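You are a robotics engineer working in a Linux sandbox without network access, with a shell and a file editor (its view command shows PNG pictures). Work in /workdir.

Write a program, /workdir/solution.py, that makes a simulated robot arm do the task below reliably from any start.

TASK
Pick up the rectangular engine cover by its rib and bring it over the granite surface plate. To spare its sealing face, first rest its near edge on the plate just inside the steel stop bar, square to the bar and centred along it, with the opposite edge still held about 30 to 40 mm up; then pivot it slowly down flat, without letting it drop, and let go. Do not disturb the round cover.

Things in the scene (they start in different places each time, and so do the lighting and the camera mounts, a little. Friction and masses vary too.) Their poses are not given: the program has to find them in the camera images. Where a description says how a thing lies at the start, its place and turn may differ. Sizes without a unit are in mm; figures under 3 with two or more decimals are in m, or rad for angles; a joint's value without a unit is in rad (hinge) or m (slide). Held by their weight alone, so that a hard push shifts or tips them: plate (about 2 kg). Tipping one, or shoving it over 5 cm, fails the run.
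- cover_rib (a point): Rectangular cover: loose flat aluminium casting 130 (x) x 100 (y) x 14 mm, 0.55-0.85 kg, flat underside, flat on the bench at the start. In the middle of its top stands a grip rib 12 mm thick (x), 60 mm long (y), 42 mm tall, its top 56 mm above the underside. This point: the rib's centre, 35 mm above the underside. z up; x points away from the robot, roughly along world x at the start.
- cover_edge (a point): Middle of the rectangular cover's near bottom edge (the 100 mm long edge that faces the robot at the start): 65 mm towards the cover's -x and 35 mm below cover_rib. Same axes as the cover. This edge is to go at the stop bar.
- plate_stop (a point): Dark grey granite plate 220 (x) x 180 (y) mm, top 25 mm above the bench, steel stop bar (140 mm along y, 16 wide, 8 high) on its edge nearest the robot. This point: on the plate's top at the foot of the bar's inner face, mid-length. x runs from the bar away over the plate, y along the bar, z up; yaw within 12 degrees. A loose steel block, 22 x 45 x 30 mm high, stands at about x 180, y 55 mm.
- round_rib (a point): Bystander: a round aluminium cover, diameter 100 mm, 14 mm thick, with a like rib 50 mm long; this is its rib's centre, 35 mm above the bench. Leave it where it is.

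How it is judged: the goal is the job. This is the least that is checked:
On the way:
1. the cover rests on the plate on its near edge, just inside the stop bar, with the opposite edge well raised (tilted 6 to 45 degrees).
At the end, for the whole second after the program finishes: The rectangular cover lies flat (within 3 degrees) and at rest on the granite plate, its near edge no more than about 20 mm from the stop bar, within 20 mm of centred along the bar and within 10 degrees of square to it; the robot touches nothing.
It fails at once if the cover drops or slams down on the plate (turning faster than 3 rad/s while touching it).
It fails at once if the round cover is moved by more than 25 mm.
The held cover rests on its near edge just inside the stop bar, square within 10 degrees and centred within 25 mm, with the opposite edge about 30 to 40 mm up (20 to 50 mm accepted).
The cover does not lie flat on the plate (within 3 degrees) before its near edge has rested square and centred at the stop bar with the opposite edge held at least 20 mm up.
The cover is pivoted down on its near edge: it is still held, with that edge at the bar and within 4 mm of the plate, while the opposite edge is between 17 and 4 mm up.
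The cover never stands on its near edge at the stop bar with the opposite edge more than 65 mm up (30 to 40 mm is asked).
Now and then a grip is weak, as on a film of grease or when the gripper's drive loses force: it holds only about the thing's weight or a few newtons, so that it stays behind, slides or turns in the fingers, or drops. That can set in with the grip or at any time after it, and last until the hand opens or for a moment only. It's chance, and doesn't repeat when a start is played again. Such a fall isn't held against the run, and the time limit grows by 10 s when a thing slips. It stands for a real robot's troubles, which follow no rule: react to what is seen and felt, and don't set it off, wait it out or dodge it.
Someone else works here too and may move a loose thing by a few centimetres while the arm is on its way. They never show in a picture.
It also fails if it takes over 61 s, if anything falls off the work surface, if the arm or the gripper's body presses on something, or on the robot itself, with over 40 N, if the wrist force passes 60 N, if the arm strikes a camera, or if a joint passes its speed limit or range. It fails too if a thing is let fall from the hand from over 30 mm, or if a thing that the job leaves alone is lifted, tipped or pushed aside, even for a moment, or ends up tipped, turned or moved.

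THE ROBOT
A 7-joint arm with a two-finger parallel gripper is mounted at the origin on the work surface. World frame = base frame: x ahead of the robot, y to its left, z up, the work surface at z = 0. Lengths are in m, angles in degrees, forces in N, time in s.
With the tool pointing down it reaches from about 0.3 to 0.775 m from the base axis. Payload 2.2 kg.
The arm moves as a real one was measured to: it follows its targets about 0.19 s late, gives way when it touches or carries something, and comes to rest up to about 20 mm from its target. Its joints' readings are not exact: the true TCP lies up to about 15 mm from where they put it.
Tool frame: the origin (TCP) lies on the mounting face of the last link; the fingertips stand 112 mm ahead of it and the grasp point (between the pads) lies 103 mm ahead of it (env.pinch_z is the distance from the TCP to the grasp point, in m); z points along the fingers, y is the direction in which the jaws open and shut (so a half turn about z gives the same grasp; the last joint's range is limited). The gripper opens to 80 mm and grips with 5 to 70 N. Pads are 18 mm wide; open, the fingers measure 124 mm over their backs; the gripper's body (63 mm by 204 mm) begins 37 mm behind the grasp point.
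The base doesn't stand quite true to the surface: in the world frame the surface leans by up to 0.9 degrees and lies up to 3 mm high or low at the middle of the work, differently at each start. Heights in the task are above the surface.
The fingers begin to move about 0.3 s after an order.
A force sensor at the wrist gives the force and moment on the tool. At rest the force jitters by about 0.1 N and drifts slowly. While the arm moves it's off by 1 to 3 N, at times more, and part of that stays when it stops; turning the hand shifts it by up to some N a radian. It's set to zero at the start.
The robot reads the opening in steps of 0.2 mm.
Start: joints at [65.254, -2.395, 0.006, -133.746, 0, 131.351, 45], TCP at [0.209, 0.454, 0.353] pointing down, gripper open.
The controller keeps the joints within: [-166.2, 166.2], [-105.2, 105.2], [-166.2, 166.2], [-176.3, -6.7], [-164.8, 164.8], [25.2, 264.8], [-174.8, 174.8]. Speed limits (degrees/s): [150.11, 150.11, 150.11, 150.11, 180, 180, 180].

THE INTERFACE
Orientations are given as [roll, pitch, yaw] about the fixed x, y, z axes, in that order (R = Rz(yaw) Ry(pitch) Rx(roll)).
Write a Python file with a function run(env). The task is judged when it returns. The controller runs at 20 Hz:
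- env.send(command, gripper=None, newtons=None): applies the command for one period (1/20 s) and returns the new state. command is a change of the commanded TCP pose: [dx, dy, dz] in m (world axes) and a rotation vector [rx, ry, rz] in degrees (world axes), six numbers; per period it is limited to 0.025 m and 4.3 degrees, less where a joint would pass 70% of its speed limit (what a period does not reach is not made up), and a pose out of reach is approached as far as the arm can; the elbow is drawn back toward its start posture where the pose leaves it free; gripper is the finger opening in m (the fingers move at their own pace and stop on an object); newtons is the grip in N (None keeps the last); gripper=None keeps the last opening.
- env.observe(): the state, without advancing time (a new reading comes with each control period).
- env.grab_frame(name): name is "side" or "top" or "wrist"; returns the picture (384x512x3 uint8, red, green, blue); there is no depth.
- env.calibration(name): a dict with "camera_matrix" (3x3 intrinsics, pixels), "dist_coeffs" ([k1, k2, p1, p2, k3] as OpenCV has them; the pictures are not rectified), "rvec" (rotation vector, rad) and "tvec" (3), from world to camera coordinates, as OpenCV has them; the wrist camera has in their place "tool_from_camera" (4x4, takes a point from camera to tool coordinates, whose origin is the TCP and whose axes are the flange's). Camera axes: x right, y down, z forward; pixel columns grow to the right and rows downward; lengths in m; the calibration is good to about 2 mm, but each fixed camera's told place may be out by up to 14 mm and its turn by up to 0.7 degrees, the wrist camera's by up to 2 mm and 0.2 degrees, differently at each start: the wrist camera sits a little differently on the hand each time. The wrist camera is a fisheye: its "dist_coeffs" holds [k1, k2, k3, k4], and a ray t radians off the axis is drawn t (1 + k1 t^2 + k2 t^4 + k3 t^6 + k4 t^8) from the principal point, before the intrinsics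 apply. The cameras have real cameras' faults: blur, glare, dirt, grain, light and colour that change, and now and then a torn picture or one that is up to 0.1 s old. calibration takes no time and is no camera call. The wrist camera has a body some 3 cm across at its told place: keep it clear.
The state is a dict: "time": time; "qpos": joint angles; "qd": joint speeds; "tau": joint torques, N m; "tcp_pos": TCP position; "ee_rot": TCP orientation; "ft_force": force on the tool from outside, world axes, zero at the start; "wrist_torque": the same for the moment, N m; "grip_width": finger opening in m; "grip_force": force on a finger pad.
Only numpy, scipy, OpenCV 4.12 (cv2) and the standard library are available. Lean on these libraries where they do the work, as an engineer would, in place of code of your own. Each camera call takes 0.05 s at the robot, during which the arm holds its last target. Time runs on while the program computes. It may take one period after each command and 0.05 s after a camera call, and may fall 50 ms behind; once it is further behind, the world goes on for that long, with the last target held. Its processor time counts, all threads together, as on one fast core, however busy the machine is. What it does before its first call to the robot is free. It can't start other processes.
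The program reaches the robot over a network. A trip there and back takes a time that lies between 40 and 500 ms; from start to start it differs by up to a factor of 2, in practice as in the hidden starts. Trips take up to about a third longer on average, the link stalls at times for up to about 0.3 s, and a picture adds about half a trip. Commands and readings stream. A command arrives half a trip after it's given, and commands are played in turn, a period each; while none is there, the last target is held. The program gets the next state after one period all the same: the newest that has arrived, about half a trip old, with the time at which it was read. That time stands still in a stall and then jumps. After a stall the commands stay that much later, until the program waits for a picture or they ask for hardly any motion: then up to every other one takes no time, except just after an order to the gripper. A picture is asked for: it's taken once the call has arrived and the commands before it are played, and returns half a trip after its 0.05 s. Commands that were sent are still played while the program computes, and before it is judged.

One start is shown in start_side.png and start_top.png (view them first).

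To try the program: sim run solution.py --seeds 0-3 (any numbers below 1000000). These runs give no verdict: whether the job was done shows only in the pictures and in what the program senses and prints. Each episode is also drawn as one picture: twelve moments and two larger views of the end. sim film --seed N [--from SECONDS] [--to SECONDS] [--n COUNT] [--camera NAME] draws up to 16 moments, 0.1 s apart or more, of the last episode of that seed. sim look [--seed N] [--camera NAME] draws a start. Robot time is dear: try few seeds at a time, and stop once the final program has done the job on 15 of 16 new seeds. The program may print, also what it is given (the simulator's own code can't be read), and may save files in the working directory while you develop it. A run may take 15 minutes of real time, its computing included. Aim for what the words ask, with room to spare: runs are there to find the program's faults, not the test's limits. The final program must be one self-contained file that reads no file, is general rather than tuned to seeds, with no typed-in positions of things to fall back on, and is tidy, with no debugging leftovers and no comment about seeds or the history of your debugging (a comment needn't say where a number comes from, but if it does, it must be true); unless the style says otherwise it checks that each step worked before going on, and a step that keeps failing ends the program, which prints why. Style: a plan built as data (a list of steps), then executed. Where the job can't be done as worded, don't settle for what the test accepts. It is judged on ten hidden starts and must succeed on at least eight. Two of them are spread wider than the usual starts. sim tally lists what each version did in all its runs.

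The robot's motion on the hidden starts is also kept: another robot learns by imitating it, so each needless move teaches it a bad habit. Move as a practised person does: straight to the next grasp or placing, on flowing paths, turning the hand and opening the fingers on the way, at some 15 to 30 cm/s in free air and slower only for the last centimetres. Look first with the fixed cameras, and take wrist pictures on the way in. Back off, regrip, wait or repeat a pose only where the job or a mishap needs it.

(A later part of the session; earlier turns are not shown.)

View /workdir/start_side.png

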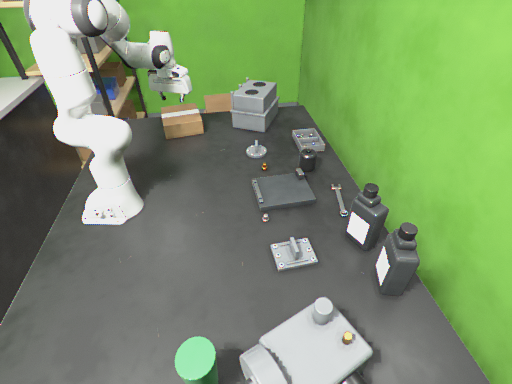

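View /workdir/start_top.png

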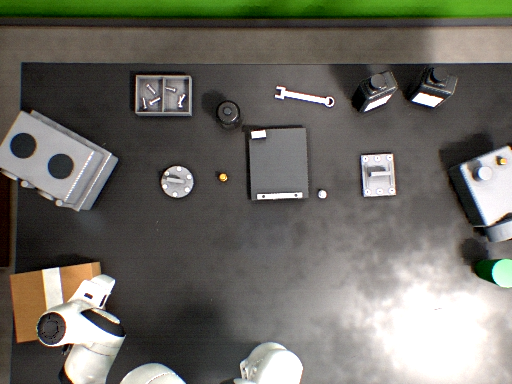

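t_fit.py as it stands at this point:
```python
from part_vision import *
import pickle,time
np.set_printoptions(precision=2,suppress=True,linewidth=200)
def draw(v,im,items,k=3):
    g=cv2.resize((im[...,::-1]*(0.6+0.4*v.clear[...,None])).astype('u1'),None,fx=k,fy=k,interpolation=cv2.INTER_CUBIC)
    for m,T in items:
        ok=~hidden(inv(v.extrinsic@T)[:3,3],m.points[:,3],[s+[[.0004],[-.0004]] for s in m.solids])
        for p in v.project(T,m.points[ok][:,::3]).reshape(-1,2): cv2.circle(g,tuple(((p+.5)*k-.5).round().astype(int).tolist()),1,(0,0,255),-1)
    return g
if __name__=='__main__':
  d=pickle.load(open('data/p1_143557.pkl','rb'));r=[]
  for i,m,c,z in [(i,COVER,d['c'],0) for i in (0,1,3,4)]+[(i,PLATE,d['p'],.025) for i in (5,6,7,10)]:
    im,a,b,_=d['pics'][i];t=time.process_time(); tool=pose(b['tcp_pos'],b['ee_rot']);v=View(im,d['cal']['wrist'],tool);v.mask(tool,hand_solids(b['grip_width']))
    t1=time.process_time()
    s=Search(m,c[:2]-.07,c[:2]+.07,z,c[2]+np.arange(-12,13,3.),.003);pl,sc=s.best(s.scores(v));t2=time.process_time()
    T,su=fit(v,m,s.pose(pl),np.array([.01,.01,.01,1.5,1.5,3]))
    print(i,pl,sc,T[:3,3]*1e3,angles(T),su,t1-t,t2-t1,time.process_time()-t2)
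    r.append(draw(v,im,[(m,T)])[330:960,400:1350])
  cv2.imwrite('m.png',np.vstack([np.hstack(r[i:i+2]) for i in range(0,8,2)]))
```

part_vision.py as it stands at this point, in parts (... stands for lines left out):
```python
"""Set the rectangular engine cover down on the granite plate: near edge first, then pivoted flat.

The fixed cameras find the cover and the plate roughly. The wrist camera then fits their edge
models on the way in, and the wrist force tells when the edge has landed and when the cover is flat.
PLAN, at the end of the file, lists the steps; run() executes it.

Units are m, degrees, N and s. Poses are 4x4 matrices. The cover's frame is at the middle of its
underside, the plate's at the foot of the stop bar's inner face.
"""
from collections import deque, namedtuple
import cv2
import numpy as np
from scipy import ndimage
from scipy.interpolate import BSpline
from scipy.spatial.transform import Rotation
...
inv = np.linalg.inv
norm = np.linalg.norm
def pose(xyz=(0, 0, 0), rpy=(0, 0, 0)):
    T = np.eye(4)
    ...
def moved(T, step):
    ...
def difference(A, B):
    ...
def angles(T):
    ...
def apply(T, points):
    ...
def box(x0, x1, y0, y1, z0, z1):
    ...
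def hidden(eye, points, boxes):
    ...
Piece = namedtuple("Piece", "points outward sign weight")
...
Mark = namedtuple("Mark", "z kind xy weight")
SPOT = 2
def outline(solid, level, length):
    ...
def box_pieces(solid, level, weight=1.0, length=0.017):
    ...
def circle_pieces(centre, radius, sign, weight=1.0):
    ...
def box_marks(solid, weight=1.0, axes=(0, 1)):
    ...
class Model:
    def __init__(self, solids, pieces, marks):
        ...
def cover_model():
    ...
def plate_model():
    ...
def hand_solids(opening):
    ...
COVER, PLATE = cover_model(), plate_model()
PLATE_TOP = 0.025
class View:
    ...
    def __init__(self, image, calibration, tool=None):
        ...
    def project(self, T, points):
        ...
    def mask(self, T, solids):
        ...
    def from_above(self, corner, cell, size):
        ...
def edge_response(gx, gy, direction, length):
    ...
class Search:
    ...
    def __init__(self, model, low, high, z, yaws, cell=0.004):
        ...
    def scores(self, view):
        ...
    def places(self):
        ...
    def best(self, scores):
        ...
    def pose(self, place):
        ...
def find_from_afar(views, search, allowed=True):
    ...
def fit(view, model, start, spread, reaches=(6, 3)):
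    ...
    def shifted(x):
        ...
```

```bash
cd /workdir; cat >> part_vision.py <<'E'


def best_fit(view, model, starts, spread):
    """The best borne out of the fits from several starting poses."""
    return max((fit(view, model, start, spread, (8, 5, 3)) for start in starts), key=lambda r: r[1])


def find_near(view, model, guess, radius, turn, spread):
    """Searches a wrist picture around a guess and fits the model there. Returns pose and support."""
    yaws = angles(guess)[2] + np.arange(-turn, turn + 1, 4.0)
    search = Search(model, guess[:2, 3] - radius, guess[:2, 3] + radius, guess[2, 3], yaws)
    level = search.pose(search.best(search.scores(view))[0])
    sight = inv(view.extrinsic)[:3, 3] - level[:3, 3]
    starts = [moved(level, np.r_[sight / sight[2] * rise, 0, 0, 0]) for rise in (0, 0.01, -0.01)]
    return best_fit(view, model, starts, spread)
E
cat > part_motion.py <<'E'


# ---------------------------------------------------------------------------------------------
# The arm
# ---------------------------------------------------------------------------------------------

PERIOD = 0.05
STIFFNESS = 450.0       # N/m, roughly how the arm gives way
ACCELERATION = 0.5
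TURN_LENGTH = 0.004     # a degree of turn counts as this much path
RIB_WIDTHS = (0.009, 0.016)


class StepFailed(Exception):
    """A step's check failed. `resume` names the step to go on from, if not the usual one."""

    def __init__(self, reason, resume=None):
        super().__init__(reason)
        self.resume = resume


class Arm:
    """Steers the hand frame: origin between the pads, x along the jaws' travel, z up the fingers.

    The arm lags, sags and sticks, so a slow PI loop trims the command until the measured pose
    follows the aim.
    """

    def __init__(self, env):
        self.env = env
        self.tool_to_hand = pose((0, 0, env.pinch_z), (180, 0, 90))
        self.calibrations = {name: env.calibration(name) for name in ("top", "side", "wrist")}
        self.states = deque([env.observe()], maxlen=20)
        self.aim = self.command = self.hand
        self.aims = deque([self.aim] * 30, maxlen=30)
        self.trim, self.error = np.zeros(6), np.zeros(6)
        self.picture_times = []
        self.watch = None

    @property
    def state(self):
        return self.states[-1]

    @property
    def tool(self):
        return pose(self.state["tcp_pos"], self.state["ee_rot"])

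    @property
    def hand(self):
        return self.tool @ self.tool_to_hand

    def felt(self, key="ft_force", count=3):
        """The median of the latest readings."""
        return np.median([state[key] for state in list(self.states)[-count:]], axis=0)

    def tracking_error(self):
        """How far the hand is off the stretch of path where it is due, given the delays."""
        lag = min(round(np.median(self.picture_times) / PERIOD) + 1, 20)
        errors = [difference(self.aims[-k], self.hand) for k in (lag - 1, lag, lag + 1)]
        speed = norm(errors[0][:3] - errors[2][:3]) / (2 * PERIOD)
        error = min(errors, key=lambda e: norm(e[:3])) / (1 + speed / 0.15)
        limit = np.repeat([0.015, 2.5], 3)
        return np.clip(error, -limit, limit)

    def step(self, aim, press=None, gripper=None, newtons=None):
        """One period towards `aim`. With `press`, that upward force is kept in place of the height."""
        self.aim = aim
        self.aims.append(aim)
        if len(self.states) > 1 and self.state["time"] > self.states[-2]["time"]:
            error = self.tracking_error()
            if press is not None:
                error[2] = np.clip((self.felt()[2] - press) / STIFFNESS, -0.012, 0.012)
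            self.error += 0.5 * (error - self.error)
            limit = np.repeat([0.05, 6.0], 3)
            self.trim = np.clip(self.trim + 2.0 * PERIOD * self.error, -limit, limit)
        target = moved(aim, self.trim + 0.35 * self.error)
        to_tool = inv(self.tool_to_hand)
        change = difference(target @ to_tool, self.command @ to_tool)
        change /= max(1, norm(change[:3]) / 0.022, norm(change[3:]) / 3.5)
        self.command = moved(self.command @ to_tool, change) @ self.tool_to_hand
        self.states.append(self.env.send(change, gripper, newtons))
        if self.watch:
            self.watch()

    def hold(self, seconds, until=None, press=None):
        """Keeps the aim. Returns whether `until` came true."""
        for _ in range(round(seconds / PERIOD)):
            if until and until():
                return True
            self.step(self.aim, press)
        return bool(until and until())

    def move(self, waypoints, speed, end_speed=0.02, until=None, gripper=None):
        """Follows a curve to the last waypoint, rounding the others. Returns whether `until` stopped it."""
        start = self.aim
        corners = np.array([np.zeros(6)] + [difference(w, start) for w in waypoints])
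        degree = min(2, len(waypoints))
        knots = np.r_[[0] * degree, np.linspace(0, 1, len(corners) - degree + 1), [1] * degree]
        curve = BSpline(knots, corners, degree)
        u = np.linspace(0, 1, 200)
        strides = norm(np.diff(curve(u), axis=0) * np.repeat([1, TURN_LENGTH], 3), axis=1)
        along = np.r_[0, np.cumsum(strides)]
        s, v = 0.0, 0.02
        while s < along[-1]:
            v = min(speed, v + ACCELERATION * PERIOD, np.sqrt(end_speed ** 2 + 1.6 * ACCELERATION * (along[-1] - s)))
            s += v * PERIOD
            self.step(moved(start, curve(np.interp(s, along, u))), gripper=gripper)
            gripper = None
            if until and until():
                return True
        return False

    def near_aim(self, distance):
        return norm(self.aim[:3, 3] - self.hand[:3, 3]) < distance

    def rebase(self):
        """Takes the hand's present pose as the aim, and leaves the command as it is."""
        self.aim = self.hand
        self.aims.extend([self.aim] * self.aims.maxlen)
        self.trim, self.error = difference(self.command, self.aim), np.zeros(6)

    def look(self, camera="wrist"):
        asked = self.env.observe()["time"]
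        image = self.env.grab_frame(camera)
        self.states.append(self.env.observe())
        self.picture_times.append(max(self.state["time"] - asked, 2 * PERIOD))
        self.aims.extend([self.aim] * round(self.picture_times[-1] / PERIOD))
        if camera != "wrist":
            return View(image, self.calibrations[camera])
        view = View(image, self.calibrations[camera], self.tool)
        view.mask(self.tool, hand_solids(self.state["grip_width"]))
        return view


# ---------------------------------------------------------------------------------------------
# The steps
# ---------------------------------------------------------------------------------------------

GRASP = pose((0, 0, 0.034))     # the hand in the cover's frame
EDGE = pose((-0.065, 0, 0))     # the near edge in the cover's frame
COVER_LENGTH = 0.130
TILT = np.degrees(np.arcsin(0.035 / COVER_LENGTH))
GAP = 0.006                     # between the near edge and the stop bar
CARRY_HEIGHT = 0.085            # clears the round cover's rib and the steel block
OPENING = 0.06
GRIP_FORCE = 65
GOOD_FIT = 0.55

# How far a pose may be from the first guess, along and about the thing's own axes.
LYING = np.array([0.01, 0.01, 0.01, 0.7, 0.7, 3])
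FALLEN = np.array([0.012, 0.012, 0.015, 8, 8, 5])
IN_HAND = np.array([0.002, 0.006, 0.006, 6, 0.4, 0.5])


def raised(T, height):
    return pose((0, 0, height)) @ T


class Job:
    """What is known about the scene, and the steps that act on it."""

    def __init__(self, env):
        self.arm = Arm(env)
        self.cover = self.plate = None
        self.held = inv(GRASP)          # the cover in the hand's frame
        self.fallen = False
        self.empty_force = self.hanging_force = np.zeros(3)

    def hand_for(self, gap, height, tilt):
        """The hand pose that puts the near edge `gap` inside the bar and `height` above the plate."""
        return self.plate @ pose((gap, 0, height), (0, -tilt, 0)) @ inv(EDGE) @ inv(self.held)

    def edge_on_plate(self):
        """The near edge's place (gap, offset, height) and angles (roll, tilt, yaw) on the plate."""
        edge = inv(self.plate) @ self.arm.hand @ self.held @ EDGE
        return edge[:3, 3], angles(edge) * [1, -1, 1]

    def watch_grip(self):
        if self.arm.state["grip_width"] < RIB_WIDTHS[0]:
            raise StepFailed("the cover slipped out of the fingers", "find the cover again")

    def watch_bump(self):
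        if norm(self.arm.felt() - self.empty_force) > 12:
            raise StepFailed("the empty hand ran into something", "find the cover again")

    def see_cover(self, radius, turn):
        for _ in range(3):
            view = self.arm.look()
            cover, support = find_near(view, COVER, self.cover, radius, turn, FALLEN if self.fallen else LYING)
            if support > GOOD_FIT:
                self.cover = cover
                return
        raise StepFailed("the wrist camera does not see the cover", "find the cover again")

    def see_cover_and_plate(self, radius):
        """Measures the cover in the hand and the plate in the same picture."""
        for _ in range(3):
            view = self.arm.look()
            self.watch_grip()
            hand = self.arm.hand
            cover, support = best_fit(view, COVER, [hand @ self.held], IN_HAND)
            if support < GOOD_FIT:
                problem = "the cover is not seen in the hand"
                continue
            self.held = inv(hand) @ cover
            view.mask(cover, COVER.solids)
            if radius:
                plate, support = find_near(view, PLATE, self.plate, radius, 12, LYING)
            else:
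                plate, support = fit(view, PLATE, self.plate, LYING / 3)
            if support > GOOD_FIT:
                self.plate = plate
                return
            problem = "the wrist camera does not see the plate"
        raise StepFailed(problem)

    def survey(self):
        views = [self.arm.look("top"), self.arm.look("side")]
        search = Search(PLATE, (0.26, -0.56), (0.68, 0.56), PLATE_TOP, np.arange(-18, 19, 3.0))
        self.plate = find_from_afar(views, search)
        if self.plate is None:
            raise StepFailed("the fixed cameras do not see the plate")
        search = Search(COVER, (0.30, -0.56), (0.78, 0.56), 0, np.arange(-55, 56, 5.0))
        from_middle = np.abs(apply(inv(self.plate), search.places()) - PLATE.solids[0].mean(0))
        self.cover = find_from_afar(views, search, (from_middle[..., :2] > (0.14, 0.12)).any(2))
        if self.cover is None:
            raise StepFailed("the fixed cameras do not see the cover")

    def reach(self, height):
        above = raised(self.cover @ pose((0, -0.012, 0)) @ GRASP, height)
        self.arm.move([raised(above, 0.05), above], 0.28, 0.05, gripper=OPENING)
        self.arm.hold(0.5, lambda: self.arm.near_aim(0.03))
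        self.see_cover(0.075, 24)

    def close_in(self, height):
        self.empty_force = self.arm.felt()
        self.arm.watch = self.watch_bump
        self.arm.move([raised(self.cover @ GRASP, height + 0.03), raised(self.cover @ GRASP, height)], 0.16)
        self.arm.hold(0.5, lambda: self.arm.near_aim(0.018))
        self.see_cover(0.05, 20)

    def straddle(self):
        arm, grasp = self.arm, self.cover @ GRASP
        arm.move([grasp @ pose((0, 0, 0.04)), grasp], 0.09)
        arm.step(grasp, gripper=0.03)
        if not arm.hold(2.0, lambda: arm.near_aim(0.006)):
            raise StepFailed("the hand did not reach the rib")
        arm.watch = None

    def grip(self):
        arm = self.arm
        self.empty_force = arm.felt(count=5)
        arm.step(arm.aim, gripper=0.0, newtons=GRIP_FORCE)
        arm.hold(1.8, lambda: arm.felt("grip_force") > 0.7 * GRIP_FORCE or arm.state["grip_width"] < RIB_WIDTHS[0])
        if not RIB_WIDTHS[0] < arm.state["grip_width"] < RIB_WIDTHS[1]:
            raise StepFailed("the fingers did not close on the rib")
        _, y, z = (inv(arm.hand) @ self.cover)[:3, 3]
        self.held = pose((0, y, z))
        arm.watch = self.watch_grip

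    def carry(self, gap, height):
        arm = self.arm
        above = self.hand_for(gap, height, TILT)
        lifted = raised(arm.aim, CARRY_HEIGHT)
        arm.trim[2] += 6 / STIFFNESS
        way = difference(above, lifted)
        share = min(0.5, 0.05 / norm(way[:2]))
        arm.move([lifted, moved(lifted, share * way), moved(lifted, (1 - share) * way), above], 0.24, 0.03)
        arm.hold(0.5, lambda: arm.near_aim(0.015))
        self.see_cover_and_plate(0.07)

    def line_up(self, gap, height):
        arm = self.arm
        arm.move([self.hand_for(gap + 0.005, height + 0.025, TILT), self.hand_for(gap, height, TILT)], 0.1)
        arm.hold(0.5, lambda: arm.near_aim(0.008))
        self.see_cover_and_plate(0.03)

    def land(self, press):
        arm = self.arm
        forces = []

        def touching():
            forces.append(arm.felt())
            self.hanging_force = np.median(forces, axis=0)
            return forces[-1][2] > self.hanging_force[2] + 2.5 and self.edge_on_plate()[0][2] < 0.012

        path = [self.hand_for(GAP, height, TILT) for height in (0.012, -0.025)]
        if not arm.move(path, 0.02, until=touching):
            raise StepFailed("the near edge did not meet the plate")
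        arm.hold(0.3, press=self.hanging_force[2] + press)
        self.see_cover_and_plate(0)
        (gap, offset, height), (_, tilt, yaw) = self.edge_on_plate()
        rise = COVER_LENGTH * np.sin(np.radians(tilt))
        print(f"edge down: {1000 * gap:.1f} mm from the bar, {1000 * offset:.1f} mm off centre, "
              f"{yaw:.1f} deg off square, far edge {1000 * rise:.1f} mm up")
        if not (0 < gap < 0.014 and abs(offset) < 0.012 and abs(height) < 0.006 and abs(yaw) < 5 and 0.026 < rise < 0.044):
            raise StepFailed("the near edge does not rest where it should")

    def pivot(self, rate, press):
        arm = self.arm
        (gap, _, _), _ = self.edge_on_plate()
        arm.rebase()
        hinge = arm.hand @ self.held @ EDGE
        _, (roll, tilt, _) = self.edge_on_plate()
        to_hand = inv(EDGE) @ inv(self.held)
        count = round((tilt + 2) / rate / PERIOD)
        for u in np.linspace(0, 1, count):
            arm.step(hinge @ pose(rpy=(-u * roll, u * (tilt + 2), 0)) @ to_hand, self.hanging_force[2] + press)
        arm.hold(1.0, press=self.hanging_force[2] + press + 3)

    def let_go(self):
        arm = self.arm
        arm.rebase()
        arm.hold(0.4, press=self.empty_force[2])
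        arm.watch = None
        arm.rebase()
        arm.step(arm.aim, gripper=OPENING)
        if not arm.hold(1.5, lambda: arm.state["grip_width"] > 0.028):
            raise StepFailed("the fingers did not open")

    def withdraw(self, height):
        arm = self.arm
        self.cover = arm.hand @ self.held
        arm.move([raised(arm.aim, height)], 0.16)
        arm.hold(0.5, lambda: arm.near_aim(0.008))
        view = arm.look()
        self.cover, support = find_near(view, COVER, self.cover, 0.03, 8, LYING)
        view.mask(self.cover, COVER.solids)
        self.plate, support = find_near(view, PLATE, self.plate, 0.03, 8, LYING)
        edge = inv(self.plate) @ self.cover @ EDGE
        print("end", edge[:3, 3] * 1000, angles(edge))


Step = namedtuple("Step", "name action settings")
PLAN = [
    Step("find the cover and the plate", Job.survey, {}),
    Step("reach over the cover", Job.reach, dict(height=0.125)),
    Step("close in on the rib", Job.close_in, dict(height=0.05)),
    Step("straddle the rib", Job.straddle, {}),
    Step("grip the rib", Job.grip, {}),
    Step("carry it over the plate", Job.carry, dict(gap=0.035, height=0.06)),
    Step("line up with the bar", Job.line_up, dict(gap=0.012, height=0.022)),
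    Step("rest the near edge", Job.land, dict(press=5)),
    Step("pivot it down", Job.pivot, dict(rate=6, press=6)),
    Step("let go", Job.let_go, {}),
    Step("withdraw", Job.withdraw, dict(height=0.09)),
]


def run(env):
    job = Job(env)
    for step in PLAN:
        try:
            step.action(job, **step.settings)
        except StepFailed as failure:
            print(step.name, "failed:", failure)
            return
E
cat > devwrap.py <<'E'


# ---- development recorder
import pickle, time as _time
_run, _fit = run, fit
REC = dict(log=[], pics=[], fits=[], steps=[])
def fit(view, model, start, spread, *a):
    r = _fit(view, model, start, spread, *a)
    REC['fits'].append((len(REC['pics']) - 1, 'C' if model is COVER else 'P', start, r[0], r[1], view.tool))
    return r
class _Env:
    def __init__(s, e): s.e = e; s.pinch_z = e.pinch_z
    def calibration(s, n): return s.e.calibration(n)
    def observe(s): return s.e.observe()
    def send(s, c, g=None, n=None):
        st = s.e.send(c, g, n); j = REC.get('job')
        try: ed = np.r_[j.edge_on_plate()]
        except Exception: ed = np.zeros(6)
        REC['log'].append((j.arm.aim, j.arm.trim.copy(), st, ed, g)); return st
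    def grab_frame(s, n):
        a = s.e.observe(); im = s.e.grab_frame(n); REC['pics'].append((n, im, a, s.e.observe(), len(REC['log']), REC['steps'][-1][0])); return im
def _wrap(step):
    def f(job, **k):
        REC['job'] = job; REC['steps'].append((step.name, len(REC['log']), job.arm.state['time'])); return step.action(job, **k)
    return step._replace(action=f)
PLAN[:] = [_wrap(s) for s in PLAN]
if 'RECOVERY' in globals(): RECOVERY[:] = [_wrap(s) for s in RECOVERY]
def run(env):
    np.set_printoptions(precision=1, suppress=True, linewidth=200)
    try: _run(_Env(env))
    finally:
        REC.pop('job', None); REC['cal'] = {n: env.calibration(n) for n in ('top', 'side', 'wrist')}
        name = f"data/r_{int(abs(REC['cal']['top']['tvec'][0]) * 1e7)}.pkl"
        pickle.dump(REC, open(name, 'wb'))
        best = {}
        for f in REC['fits']: best[f[:2]] = max(best.get(f[:2], 0), f[4])
        print(name, 'trip %.2f' % np.median([p[3]['time'] - p[2]['time'] for p in REC['pics']]), ' '.join(f'{k[0]}{k[1]}:{v:.2f}' for k, v in best.items()))
        print(' '.join(f"{s[0].split()[0]}@{s[2]:.1f}" for s in REC['steps']))
E
cat > mk.sh <<'E'
cat part_vision.py part_motion.py > solution.py; cat solution.py devwrap.py > dev.py
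E
cat > show.py <<'E'
import pickle,sys
from solution import *
from t_fit import draw
np.set_printoptions(precision=1,suppress=True,linewidth=220,floatmode='fixed')
d=pickle.load(open(f'data/r_{sys.argv[1]}.pkl','rb'))
t0,t1,k=(float(a) for a in sys.argv[2:5]) if len(sys.argv)>2 else (0,0,1)
st={s[1]:s[0] for s in d['steps']};pc={p[4] for p in d['pics']}
f=lambda v:' '.join('%6.1f'%x for x in v)
for i,(aim,trim,s,ed,g) in enumerate(d['log']):
    if not t0<=s['time']<=t1: continue
    if i in st:print('==',st[i])
    if i in pc:print('-- pic')
    if g is not None:print('-- grip',g)
    if i%k==0:
        h=pose(s['tcp_pos'],s['ee_rot'])@pose((0,0,.1034),(180,0,90));m=np.repeat([1e3,1],3)
        print('%5.2f'%s['time'],'z%4.0f'%(h[2,3]*1e3),'e',f(difference(h,aim)*m),'|tr',f((trim*m)[[0,2,4]]),'|F',f(s['ft_force']),'|M',f(s['wrist_torque'][:2]*100),'|g',f([s['grip_width']*1e3,s['grip_force']]),'|ed',f(ed*m))
r=[]
for i,(n,im,a,b,_,name) in enumerate(d['pics']):
    if n!='wrist':continue
    tool=pose(b['tcp_pos'],b['ee_rot']);v=View(im,d['cal'][n],tool);it=[];txt=''
    for c,m in(('C',COVER),('P',PLATE)):
        fs=[x for x in d['fits'] if x[:2]==(i,c)]
        if fs:
            x=max(fs,key=lambda x:x[4]);it.append((m,x[3]));txt+=' %s%.2f'%(c,x[4]);print(i,name[:10],c,'%.2f'%x[4],x[3][:3,3]*1e3,angles(x[3]),*( ['inhand',(inv(tool@pose((0,0,.1034),(180,0,90)))@x[3])[:3,3]*1e3,angles(inv(tool@pose((0,0,.1034),(180,0,90)))@x[3])] if c=='C' else []))
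    g=draw(v,im,it,2)[140:640,200:880].copy();cv2.putText(g,'%d %s %.1f'%(i,name[:12],b['time'])+txt,(5,20),0,.6,(0,255,255),2);r.append(g)
while len(r)%3:r.append(r[0]*0)
cv2.imwrite('m.png',np.vstack([np.hstack(r[i:i+3]) for i in range(0,len(r),3)]))
E
sh mk.sh; sim run dev.py --seeds 1; python3 show.py 143557 4 40 3
```

View /workdir/m.png

```text
seed 1: ran (20.82 s, 0.19 s of it while the program computed)
  peaks (forces smoothed over 0.04 s; joint_speed as a share of its limit): {'wrist_N': 8.65, 'joint_speed': 0.41}
  printed:
    edge down: 7.5 mm from the bar, -0.3 mm off centre, -0.2 deg off square, far edge 35.1 mm up
    end [13.8  1.4  0.4] [ 0.1 -0.3 -0.3]
    data/r_143557.pkl trip 0.21 2C:0.91 3C:0.83 4C:0.92 4P:1.00 5C:0.93 5P:0.97 6C:0.85 6P:0.87 7C:0.98 7P:0.95
    find@0.0 reach@0.3 close@4.5 straddle@5.9 grip@6.7 carry@7.5 line@10.2 rest@11.2 pivot@13.2 let@17.2 withdraw@18.2
seed 1 drawn, picture: /workdir/pics/film_22_1.png
1 run
 4.12 z 184 e  -10.3   17.3   16.1   -1.9   -0.1   -0.8 |tr   19.6   -7.3    0.5 |F    1.3    0.3    0.9 |M   -3.3   -1.1 |g   60.1    0.0 |ed  -80.5 -411.2  128.3   -1.9   -0.4   19.6
 4.28 z 172 e   -1.4   -8.5   13.3   -1.8    0.5    0.5 |tr   20.1   -8.5    0.5 |F    1.6    0.6    0.0 |M   -7.1   -2.1 |g   60.1    0.0 |ed  -67.9 -446.1  118.4   -1.6   -1.0   21.2
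== close in on the rib
-- pic
 4.61 z 145 e   12.2  -36.2   -3.6   -0.9    0.7    1.9 |tr   17.9   -7.2    0.3 |F    0.8    0.5   -0.3 |M   -6.4   -2.1 |g   60.1    0.0 |ed  -49.6 -486.9   88.9   -0.6   -1.0   23.0
 4.78 z 142 e   13.7  -29.8   13.5   -0.7    0.5    2.2 |tr   14.9   -4.8    0.2 |F    0.9    1.1    0.1 |M   -5.3   -3.1 |g   60.1    0.0 |ed  -47.1 -487.6   84.8   -0.5   -1.0   23.1
 4.92 z 139 e   13.5  -23.0   33.6   -0.1    0.2    2.4 |tr   12.4   -4.7    0.0 |F    0.6    1.1    0.4 |M   -4.2   -3.7 |g   60.1    0.0 |ed  -45.7 -484.9   82.0   -0.0   -0.6   23.2
 5.07 z 128 e   10.7  -20.5   39.6    0.9    0.2    2.1 |tr   10.3   -6.0   -0.0 |F    0.3    0.6    1.1 |M   -6.5   -0.3 |g   60.1    0.0 |ed  -47.6 -482.6   73.8    0.9   -0.2   23.0
 5.23 z 103 e    7.6  -20.9   18.9    1.3    0.2    1.8 |tr    8.6   -8.2   -0.0 |F    0.9    2.1   -0.3 |M  -10.1   -1.2 |g   60.1    0.0 |ed  -50.9 -482.4   52.3    1.4    0.1   22.6
 5.38 z  80 e    5.7  -19.8   -3.6    1.3    0.4    1.9 |tr    7.0   -9.8   -0.1 |F    0.3    0.6   -1.7 |M  -10.2   -0.4 |g   60.1    0.0 |ed  -53.2 -481.9   28.3    1.5   -0.0   22.6
 5.53 z  67 e    5.1  -16.9  -16.4    0.9    0.5    1.7 |tr    5.4   -8.4   -0.2 |F    0.9    1.2   -0.3 |M   -6.9    0.6 |g   60.1    0.0 |ed  -54.5 -479.6   10.9    1.3   -0.3   22.6
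 5.68 z  65 e    6.7  -14.7  -18.8    0.3    0.4    1.2 |tr    3.8   -4.3   -0.3 |F    0.6    1.0   -0.6 |M   -7.5   -2.9 |g   60.1    0.0 |ed  -53.8 -477.1    6.9    0.9   -0.5   22.2
== straddle the rib
-- pic
 6.02 z  75 e    8.6  -15.2   -3.5    0.2    0.1    0.7 |tr    1.7   -0.5   -0.4 |F    0.6    1.5   -0.1 |M   -3.3   -1.2 |g   60.1    0.0 |ed  -53.3 -469.1   15.3    0.0   -0.4   21.1
 6.19 z  78 e    7.4  -16.0   12.1    0.4   -0.0    0.7 |tr    0.1    1.8   -0.5 |F    0.7    0.9    0.2 |M   -9.5   -1.9 |g   60.1    0.0 |ed  -54.5 -467.6   18.6    0.0   -0.3   21.0
 6.34 z  73 e    4.6  -10.8   20.6    0.3   -0.0    0.5 |tr   -1.1    2.6   -0.5 |F   -0.1    0.9    0.1 |M   -4.2    0.1 |g   60.1    0.0 |ed  -58.1 -462.4   16.7   -0.1   -0.4   20.7
 6.47 z  63 e    1.6   -4.3   18.3    0.3    0.1    0.4 |tr   -1.8    2.2   -0.5 |F    1.5    0.8   -0.6 |M   -4.4   -1.1 |g   60.1    0.0 |ed  -61.4 -455.5    7.9   -0.2   -0.5   20.5
-- grip 0.03
 6.64 z  52 e   -1.9    1.6    7.0    0.3    0.1    0.2 |tr   -2.0    0.8   -0.5 |F    0.4    1.1    0.0 |M   -1.7   -0.2 |g   60.1    0.0 |ed  -64.9 -449.2   -1.8   -0.1   -0.5   20.4
== grip the rib
-- grip 0.0
 6.79 z  45 e   -3.3    3.1   -0.2    0.2    0.1    0.2 |tr   -1.5   -0.6   -0.5 |F    0.8    1.1   -0.6 |M   -4.2   -0.8 |g   60.1    0.0 |ed  -67.3 -446.2  -11.3   -0.1   -0.5   20.3
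 6.92 z  42 e   -3.7    2.8   -2.7    0.2    0.1    0.1 |tr   -0.6   -0.7   -0.5 |F    0.7    1.3   -0.2 |M   -4.3   -1.0 |g   58.4    0.0 |ed  -68.0 -446.1  -15.5   -0.2   -0.6   20.2
 7.08 z  42 e   -3.8    2.2   -3.2    0.1    0.1    0.0 |tr    0.5   -0.0   -0.6 |F    0.9    0.8    0.4 |M   -4.6   -0.6 |g   44.2    0.0 |ed  -68.1 -446.7  -16.3   -0.3   -0.6   20.1
 7.22 z  42 e   -3.8    1.9   -3.5    0.0    0.1    0.0 |tr    1.6    0.9   -0.6 |F    0.7    1.2    0.1 |M   -3.1   -0.5 |g   30.9    0.0 |ed  -68.2 -447.1  -16.6   -0.4   -0.6   20.1
 7.38 z  42 e   -2.4    2.1   -3.1   -0.0   -0.0    0.0 |tr    2.7    2.0   -0.6 |F    1.2    1.0   -0.5 |M    3.2  -17.4 |g   14.4    0.4 |ed  -67.4 -447.1  -16.5   -0.4   -0.5   20.1
== carry it over the plate
 7.54 z  42 e   -1.8    2.1   -5.2   -0.1    0.0    0.0 |tr    3.5   16.2   -0.6 |F   -0.4    1.7   -0.1 |M   11.4   27.0 |g   11.6   65.0 |ed  -65.3 -449.3  -13.2   -0.5   -0.5   20.1
 7.69 z  42 e   -1.7    1.5  -19.4   -0.1    0.0    0.1 |tr    4.0   17.1   -0.6 |F   -0.2    1.7   -2.6 |M   13.0   23.3 |g   11.6   65.0 |ed  -65.1 -449.6  -13.1   -0.5   -0.6   20.1
 7.82 z  43 e   -1.4   -1.7  -43.7   -0.3    0.0    0.1 |tr    4.4   18.0   -0.6 |F   -0.0    1.1   -6.7 |M    1.3    4.1 |g   11.6   65.0 |ed  -64.4 -450.8  -12.3   -0.6   -0.6   20.1
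 7.99 z  54 e   -0.8  -12.9  -66.8   -0.6    0.1    0.5 |tr    4.5   20.0   -0.6 |F    0.3    1.2   -7.6 |M   -1.5    3.9 |g   11.6   65.0 |ed  -62.2 -453.3   -6.3   -1.0   -0.4   20.1
 8.14 z  78 e   -4.6  -43.6  -52.1   -0.8    1.1    1.8 |tr    4.3   22.9   -0.6 |F    0.4    0.8   -8.0 |M   -5.8    9.9 |g   11.6   65.0 |ed  -59.5 -454.2   11.3   -1.0   -0.3   20.0
 8.29 z 115 e   -5.0  -72.0  -15.3   -0.7    1.6    2.6 |tr    3.9   26.5   -0.6 |F   -0.6   -0.6   -4.5 |M  -30.8    9.0 |g   11.6   65.0 |ed  -53.4 -450.7   46.5   -1.0    0.2   19.6
 8.44 z 140 e   -4.2  -82.3    9.4   -0.5    1.5    2.8 |tr    3.3   28.1   -0.6 |F    0.3   -0.8   -5.1 |M  -31.3    7.7 |g   11.6   65.0 |ed  -44.7 -435.6   74.3   -1.2    1.6   18.4
 8.59 z 145 e   -5.5  -75.2   13.8    0.3    2.6    3.0 |tr    2.6   27.3   -0.6 |F    0.1    1.3   -6.3 |M  -10.7   16.8 |g   11.6   65.0 |ed  -39.1 -400.5   85.8   -0.4    2.3   17.1
 8.74 z 140 e   -5.8  -65.4    8.7    0.4    3.2    3.2 |tr    1.9   25.9   -0.7 |F    0.8    0.6   -7.5 |M   -0.5   16.3 |g   11.6   65.0 |ed  -31.9 -349.6   83.0    0.1    2.9   15.5
 8.88 z 134 e   -7.8  -62.0    3.2    0.2    3.6    3.4 |tr    1.4   24.9   -0.8 |F    0.3    0.2   -7.5 |M   -4.1   23.1 |g   11.6   65.0 |ed  -25.9 -306.3   75.9    0.1    3.7   14.1
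 9.04 z 132 e   -9.5  -57.7    0.3    0.0    3.5    3.2 |tr    1.0   24.5   -1.1 |F    0.8    0.3   -7.8 |M   -5.8   31.8 |g   11.6   65.0 |ed  -20.0 -265.1   70.7   -0.2    4.9   12.3
 9.19 z 132 e  -10.9  -56.4    0.5   -0.1    3.3    3.0 |tr    0.9   24.3   -1.3 |F    0.6    0.5   -5.9 |M   -5.5   38.9 |g   11.6   65.0 |ed  -14.2 -229.6   69.0   -0.5    6.2   10.7
 9.32 z 133 e  -13.1  -60.7    1.5   -0.2    3.3    3.0 |tr    0.9   24.2   -1.5 |F    0.4    0.7   -7.0 |M   -4.9   44.3 |g   11.6   65.0 |ed   -7.4 -191.8   68.5   -0.5    7.7    8.8
 9.49 z 134 e  -12.8  -53.0    2.4   -0.2    3.0    2.6 |tr    1.1   24.0   -1.6 |F   -0.1    1.3   -7.6 |M   -3.3   52.7 |g   11.6   65.0 |ed   -0.3 -153.8   68.2   -0.5    9.2    7.0
 9.64 z 135 e  -13.4  -50.3    2.6   -0.4    2.8    2.4 |tr    1.3   23.7   -1.8 |F    0.3    0.1   -7.4 |M   -2.5   56.5 |g   11.6   65.0 |ed    7.3 -114.1   67.2   -0.6   10.6    5.3
 9.78 z 136 e  -13.0  -40.7    3.4   -0.4    2.5    2.1 |tr    1.7   23.4   -1.9 |F    0.4   -0.2   -5.9 |M   -0.6   66.6 |g   11.6   65.0 |ed   13.9  -77.9   66.4   -0.6   11.9    3.7
 9.94 z 138 e  -11.0  -19.8    6.0   -0.3    1.7    1.3 |tr    2.2   22.9   -2.1 |F    0.3    1.2   -7.2 |M   11.7   70.7 |g   11.6   65.0 |ed   20.4  -37.7   67.3   -0.4   13.3    2.1
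== line up with the bar
-- pic
10.29 z 140 e   -6.5   21.4    9.4   -0.1    0.1   -0.4 |tr    3.4   21.7   -2.2 |F    0.9    1.4   -6.5 |M   19.2   81.0 |g   11.6   65.0 |ed   11.2   19.6   58.8   -0.3   15.4    0.7
10.43 z 139 e   -2.6   22.9   20.2   -0.3    0.0    0.0 |tr    5.3   19.7   -2.2 |F    0.1    1.1   -6.4 |M    9.9   84.3 |g   11.6   65.0 |ed   11.5   22.9   57.1   -0.3   15.6    0.3
10.60 z 136 e    0.7   16.9   29.5   -0.5   -0.1   -0.3 |tr    6.8   18.0   -2.2 |F    1.1    0.6   -6.0 |M    2.9   79.6 |g   11.6   65.0 |ed   12.2   18.8   55.1   -0.4   15.7   -0.0
10.75 z 124 e    1.0   10.9   20.4   -0.6   -0.2   -0.8 |tr    7.5   15.8   -2.2 |F    0.2    0.6   -6.6 |M    1.7   81.5 |g   11.6   65.0 |ed   12.9   12.8   46.8   -0.6   15.8   -0.5
10.90 z 110 e   -0.4    6.8    5.5   -0.6   -0.1   -1.1 |tr    7.5   12.4   -2.2 |F    0.1    0.6   -6.7 |M    4.0   87.1 |g   11.6   65.0 |ed   12.1    8.8   33.9   -0.6   15.8   -0.8
== rest the near edge
-- pic
11.28 z  97 e   -1.1    1.9   -5.7   -0.5    0.1   -1.7 |tr    7.8   11.8   -2.2 |F    0.2    0.0   -6.5 |M    3.8   82.1 |g   11.6   65.0 |ed   11.0   12.0   17.8   -0.5   15.3   -1.7
11.42 z  97 e    0.3    2.9   -3.1   -0.4    0.1   -1.8 |tr    8.2   13.4   -2.2 |F    0.2    0.2   -6.7 |M    3.0   84.4 |g   11.6   65.0 |ed   11.3   11.3   17.9   -0.4   15.3   -1.8
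11.57 z  97 e    1.5    4.6   -0.4   -0.3    0.0   -1.3 |tr    8.4   14.6   -2.2 |F    0.3    0.5   -6.7 |M    6.9   84.7 |g   11.6   65.0 |ed   11.6   11.7   17.9   -0.3   15.4   -1.5
11.72 z  97 e    2.6    4.7    2.4   -0.3    0.0   -0.9 |tr    8.2   15.3   -2.2 |F    0.1    0.1   -6.7 |M    6.2   84.9 |g   11.6   65.0 |ed   11.9   10.7   18.0   -0.2   15.5   -1.0
11.88 z  97 e    3.6    2.8    5.3   -0.3   -0.0   -0.4 |tr    7.8   15.5   -2.2 |F    0.0    0.6   -6.6 |M    2.5   84.6 |g   11.6   65.0 |ed   12.4    8.1   18.1   -0.2   15.5   -0.6
12.03 z  97 e    3.9    0.8    7.7   -0.3   -0.1   -0.2 |tr    7.1   15.1   -2.2 |F    0.7    0.1   -6.2 |M    2.0   82.5 |g   11.6   65.0 |ed   12.6    5.2   18.0   -0.3   15.6   -0.3
12.18 z  95 e    3.0   -0.1    8.3   -0.2   -0.1   -0.1 |tr    6.4   14.1   -2.1 |F   -0.1    0.5   -6.5 |M    0.2   84.2 |g   11.6   65.0 |ed   11.5    2.8   16.1   -0.2   15.6   -0.1
12.33 z  90 e    1.5    0.0    6.8   -0.1   -0.0   -0.0 |tr    5.8   13.0   -2.1 |F    0.4   -0.1   -6.4 |M    1.4   86.5 |g   11.6   65.0 |ed   10.0    2.1   13.1   -0.2   15.6   -0.0
12.48 z  86 e    0.3    0.6    5.1   -0.1    0.0    0.0 |tr    5.5   12.2   -2.1 |F   -0.4    0.7   -6.2 |M    2.2   85.9 |g   11.6   65.0 |ed    7.9    2.1    7.7   -0.1   15.5   -0.0
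12.62 z  82 e   -0.2    1.0    4.1   -0.0    0.1    0.0 |tr    5.5   11.8   -2.1 |F    0.1    0.9   -6.5 |M    2.3   86.3 |g   11.6   65.0 |ed    6.8    2.1    3.3   -0.0   15.5   -0.0
12.78 z  81 e    0.5    1.0    5.3   -0.0   -0.2    0.1 |tr    5.7   11.7   -2.1 |F   -0.6    0.9   -2.9 |M   -8.7   97.1 |g   11.6   65.0 |ed    6.9    2.1    1.1   -0.0   15.6    0.0
12.93 z  81 e    0.8    0.7    5.3    0.0   -0.3    0.1 |tr    5.6   11.2   -2.1 |F   -0.2    0.9   -2.2 |M   -3.6   96.4 |g   11.6   65.0 |ed    7.6    1.7    1.3    0.0   15.8    0.0
== pivot it down
-- pic
13.29 z  81 e    0.0   -0.0    0.0    0.0   -0.0   -0.0 |tr    4.4    4.6   -1.6 |F   -0.4    1.4   -1.1 |M   -0.5   92.6 |g   11.6   65.1 |ed    7.5   -0.3   -1.0   -0.8   15.7   -0.2
13.43 z  81 e   -0.8    0.1    0.9   -0.1   -0.9   -0.0 |tr    4.4    4.2   -1.6 |F   -0.2    1.5   -1.1 |M   -0.1   93.1 |g   11.6   65.1 |ed    7.5   -0.3   -1.0   -0.8   15.7   -0.2
13.58 z  81 e   -1.6    0.2    1.7   -0.1   -1.8    0.0 |tr    4.4    3.8   -1.6 |F   -0.3    1.1   -0.7 |M   -2.2   86.2 |g   11.6   65.1 |ed    7.5   -0.3   -1.0   -0.7   15.7   -0.2
13.74 z  81 e   -2.5    0.3    2.6   -0.2   -2.7    0.0 |tr    4.6    3.7   -1.4 |F    0.6    1.2    0.0 |M   -4.5   78.8 |g   11.6   65.1 |ed    7.5   -0.3   -1.1   -0.7   15.7   -0.2
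13.89 z  81 e   -3.3    0.2    3.3   -0.2   -3.3    0.1 |tr    5.0    3.8   -1.0 |F    0.8    1.0   -0.8 |M   -9.7   63.0 |g   11.6   65.1 |ed    7.3   -0.3   -1.1   -0.7   15.6   -0.1
14.03 z  79 e   -3.9   -0.4    3.2   -0.3   -3.1    0.1 |tr    5.6    3.9   -0.4 |F    0.8    1.1   -1.2 |M   -9.3   64.0 |g   11.6   65.1 |ed    6.5   -0.8   -1.0   -0.7   14.7   -0.1
14.18 z  78 e   -3.8   -0.9    2.7   -0.3   -2.4    0.0 |tr    6.4    3.5    0.1 |F    1.8    0.6   -1.0 |M   -9.1   60.1 |g   11.6   65.0 |ed    5.8   -1.5   -0.8   -0.8   13.1   -0.2
14.33 z  76 e   -3.3   -1.0    2.1   -0.4   -1.8   -0.0 |tr    7.2    3.1    0.4 |F    0.2    0.4   -1.2 |M  -13.4   65.5 |g   11.6   65.1 |ed    5.7   -1.7   -0.7   -0.8   11.6   -0.2
14.48 z  75 e   -2.8   -1.1    1.6   -0.4   -1.4   -0.0 |tr    7.8    2.7    0.6 |F   -0.5    1.0   -1.4 |M  -19.4   76.5 |g   11.6   65.1 |ed    5.8   -1.8   -0.8   -0.8   10.1   -0.2
14.64 z  74 e   -2.5   -1.2    1.4   -0.4   -1.1   -0.1 |tr    8.3    2.2    0.7 |F   -0.5    0.9   -0.1 |M  -24.4   83.6 |g   11.6   65.1 |ed    5.9   -1.8   -0.8   -0.7    8.9   -0.3
14.79 z  73 e   -2.4   -1.3    1.3   -0.4   -1.1   -0.1 |tr    8.8    2.2    0.6 |F   -0.4    0.1    0.1 |M  -29.8   89.2 |g   11.6   65.2 |ed    6.0   -1.9   -0.8   -0.7    7.9   -0.3
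14.93 z  72 e   -2.2   -1.3    1.5   -0.3   -1.2   -0.0 |tr    9.2    2.5    0.6 |F   -1.1    0.6    0.0 |M  -33.0   87.2 |g   11.6   65.1 |ed    6.1   -1.9   -0.8   -0.6    7.0   -0.3
15.09 z  71 e   -1.8   -1.2    1.7   -0.3   -1.2   -0.0 |tr    9.6    2.9    0.6 |F   -0.6   -0.4   -0.1 |M  -36.0   80.4 |g   11.6   65.1 |ed    6.5   -1.8   -0.7   -0.6    6.2   -0.3
15.23 z  70 e   -1.4   -1.0    1.9   -0.3   -1.3    0.0 |tr    9.8    3.2    0.6 |F   -0.8    0.3   -0.8 |M  -38.0   77.0 |g   11.6   65.1 |ed    6.9   -1.7   -0.5   -0.5    5.3   -0.3
15.39 z  69 e   -1.0   -0.9    2.0   -0.3   -1.2    0.0 |tr   10.0    3.1    0.6 |F   -0.3   -0.1   -0.7 |M  -39.5   72.2 |g   11.6   65.1 |ed    7.2   -1.5   -0.5   -0.5    4.5   -0.3
15.53 z  68 e   -0.8   -0.8    2.1   -0.3   -1.3    0.0 |tr   10.0    2.9    0.6 |F   -0.5    0.1   -0.8 |M  -42.1   71.6 |g   11.6   65.1 |ed    7.5   -1.4   -0.4   -0.4    3.5   -0.3
15.67 z  67 e   -0.7   -0.7    2.2   -0.3   -1.4    0.0 |tr   10.0    2.9    0.6 |F   -0.8   -0.1   -0.6 |M  -45.0   71.5 |g   11.6   65.1 |ed    7.7   -1.3   -0.4   -0.4    2.7   -0.3
15.83 z  66 e   -0.5   -0.7    2.2   -0.3   -1.3    0.0 |tr   10.0    2.8    0.6 |F   -0.6   -0.1   -0.5 |M  -47.4   67.7 |g   11.6   65.1 |ed    7.8   -1.3   -0.3   -0.3    1.8   -0.3
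15.99 z  65 e   -0.4   -0.7    2.2   -0.3   -1.2    0.0 |tr    9.9    2.8    0.6 |F   -0.6   -0.5   -0.2 |M  -50.7   66.2 |g   11.6   65.1 |ed    7.9   -1.3   -0.2   -0.3    0.8   -0.3
16.14 z  65 e   -0.0   -0.6    3.0   -0.3   -1.3    0.0 |tr    9.8    3.0    0.7 |F   -0.9   -0.3   -0.2 |M  -48.5   36.4 |g   11.6   65.0 |ed    7.9   -1.3    0.0   -0.3   -0.1   -0.4
16.29 z  65 e    1.8   -0.1    3.4   -0.2   -1.1   -0.1 |tr    9.6    2.5    0.7 |F   -0.6    0.5    0.4 |M  -48.8   -0.8 |g   11.6   65.0 |ed    9.3   -0.6    0.8   -0.2   -0.7   -0.4
16.43 z  65 e    3.7    0.3    3.5   -0.2   -0.7   -0.1 |tr    9.0    1.2    0.9 |F   -0.7    0.2    1.3 |M  -49.2  -16.1 |g   11.6   65.1 |ed   11.1   -0.0    1.5   -0.1   -1.2   -0.5
16.59 z  65 e    5.4    0.5    3.5   -0.1   -0.5   -0.1 |tr    7.9    0.3    1.0 |F   -0.9    0.6    2.7 |M  -54.5  -22.0 |g   11.6   65.2 |ed   12.8    0.4    1.8   -0.1   -1.5   -0.5
16.74 z  65 e    5.5    0.5    3.5   -0.1   -0.4   -0.0 |tr    6.3    0.2    1.2 |F   -0.7    0.8    3.3 |M  -51.9  -30.6 |g   11.6   65.2 |ed   13.3    0.4    2.0   -0.0   -1.6   -0.5
16.89 z  65 e    5.4    0.4    3.5   -0.1   -0.4    0.0 |tr    4.7    0.6    1.3 |F   -0.5    0.8    3.4 |M  -53.7  -36.6 |g   11.6   65.3 |ed   13.1    0.2    2.0   -0.0   -1.6   -0.4
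17.04 z  65 e    5.3    0.3    3.4   -0.0   -0.3    0.1 |tr    3.1    1.1    1.4 |F   -0.8    0.4    3.5 |M  -54.0  -40.8 |g   11.6   65.3 |ed   13.1    0.1    2.0    0.0   -1.6   -0.3
17.18 z  65 e    5.3    0.3    3.4   -0.0   -0.3    0.1 |tr    1.5    1.9    1.5 |F   -0.4    0.8    3.7 |M  -55.7  -45.5 |g   11.6   65.3 |ed   13.0    0.0    2.0    0.0   -1.7   -0.3
== let go
17.34 z  65 e   -0.0   -0.0   -0.0    0.0    0.0    0.0 |tr   -5.7    1.2    2.0 |F   -0.3    0.6    3.7 |M  -55.7  -52.7 |g   11.6   65.3 |ed   13.0    0.0    2.0    0.0   -1.7   -0.3
17.49 z  65 e   -0.1   -0.1    0.0    0.0    0.0    0.0 |tr   -5.6    3.8    2.0 |F    0.6    0.5    3.6 |M  -58.5  -61.8 |g   11.6   65.3 |ed   12.9   -0.0    2.0    0.1   -1.7   -0.3
-- grip 0.06
17.64 z  65 e   -0.0   -0.1    0.1    0.0    0.0    0.0 |tr   -5.6    8.1    1.9 |F    1.2    0.5    1.3 |M  -50.5  -74.3 |g   11.6   65.2 |ed   12.9   -0.2    2.3    0.1   -1.7   -0.3
17.78 z  66 e   -0.0   -0.2    0.3    0.0    0.1    0.1 |tr   -5.5    8.1    1.9 |F    1.7    0.8    0.5 |M  -48.2  -76.1 |g   11.6   65.2 |ed   12.9   -0.4    2.7    0.1   -1.8   -0.2
17.94 z  66 e   -0.2   -0.2    0.5    0.1    0.2    0.1 |tr   -5.5    8.0    1.9 |F    1.5    0.6    0.6 |M  -46.6  -73.3 |g   11.6   65.2 |ed   12.7   -0.4    3.0    0.1   -1.8   -0.2
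18.09 z  65 e   -1.2    0.1    0.1    0.1    0.4   -0.0 |tr   -5.5    7.8    1.9 |F    0.8    0.2   -0.1 |M   -6.1    0.1 |g   14.4    0.0 |ed   12.6   -0.4    3.0    0.1   -1.9   -0.2
18.24 z  65 e   -2.9    0.6   -0.5    0.3    0.9   -0.1 |tr   -5.1    7.8    1.7 |F    0.6    0.3    0.3 |M   -6.5   -4.8 |g   28.2    0.0 |ed    9.8    0.5    2.9    0.3   -2.5   -0.4
== withdraw
18.39 z  65 e   -3.1    0.7  -11.1    0.3    0.9   -0.1 |tr   -4.2    7.9    1.5 |F    0.8    0.0   -0.2 |M   -6.6   -5.6 |g   43.1    0.0 |ed    9.3    0.7    2.9    0.3   -2.6   -0.4
18.54 z  65 e   -3.0    0.7  -32.1    0.3    0.9   -0.1 |tr   -3.5    8.2    1.2 |F    0.4    0.2   -0.0 |M   -7.6   -4.6 |g   57.3    0.0 |ed    9.3    0.7    2.9    0.3   -2.6   -0.4
18.69 z  70 e   -1.2    0.7  -51.0    0.3    0.6   -0.1 |tr   -3.0    9.4    1.1 |F    0.9    0.1   -0.7 |M   -7.4   -5.2 |g   59.9    0.0 |ed   10.4    0.7    4.9    0.3   -2.4   -0.4
18.84 z  87 e    0.8    0.8  -55.7    0.3    0.4   -0.1 |tr   -2.8   12.1    1.0 |F    0.2    1.0   -0.6 |M   -8.3   -4.5 |g   60.1    0.0 |ed   12.8    0.8   17.4    0.3   -2.1   -0.4
18.99 z 114 e    2.4    0.9  -40.3    0.3    0.2   -0.0 |tr   -2.9   15.7    0.9 |F    0.0    0.9   -0.7 |M   -7.1   -5.0 |g   60.1    0.0 |ed   15.0    0.8   41.8    0.3   -2.0   -0.3
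19.12 z 139 e    2.7    1.0  -16.1    0.3    0.1    0.0 |tr   -3.3   19.5    0.9 |F    0.0    0.1   -0.2 |M   -6.9   -4.3 |g   60.1    0.0 |ed   15.9    0.9   70.0    0.4   -1.9   -0.3
2 reach over C 0.91 [ 515.8 -426.0   -0.3] [ 0.2  0.2 19.5] inhand [   3.4   22.7 -154.3] [ 1.1 -0.9 -2.1]
3 close in o C 0.83 [ 512.5 -415.1   11.2] [-0.4  0.5 18.8] inhand [ -2.4  23.7 -58.8] [-0.5 -0.1 -1.2]
4 carry it o C 0.92 [613.8  25.4 106.7] [ -0.5 -15.4  -1.6] inhand [ -2.2  -5.4 -34.7] [-0.3  0.1  0.3]
4 carry it o P 1.00 [539.1   7.8  30.7] [-0.2  0.0 -2.3]
5 line up wi C 0.93 [611.4   6.7  63.1] [ -0.6 -15.5  -3.6] inhand [ -2.3  -5.4 -34.9] [-0.2  0.1  0.3]
5 line up wi P 0.97 [537.6  -1.8  27.6] [-0.1 -0.2 -2.0]
6 rest the n C 0.85 [607.6  -2.8  46.9] [ -0.9 -16.0  -1.9] inhand [ -2.6  -5.5 -34.6] [-1.0  0.3  0.4]
6 rest the n P 0.87 [537.6  -0.1  29.9] [-0.1 -0.3 -1.8]
7 withdraw C 0.98 [615.2  -4.6  34.3] [-0.3 -0.2 -2.1] inhand [  -2.3  -10.7 -139.6] [-1.5 -1.2  0.3]
7 withdraw P 0.95 [536.4  -3.2  33.7] [-0.3  0.1 -1.8]
```

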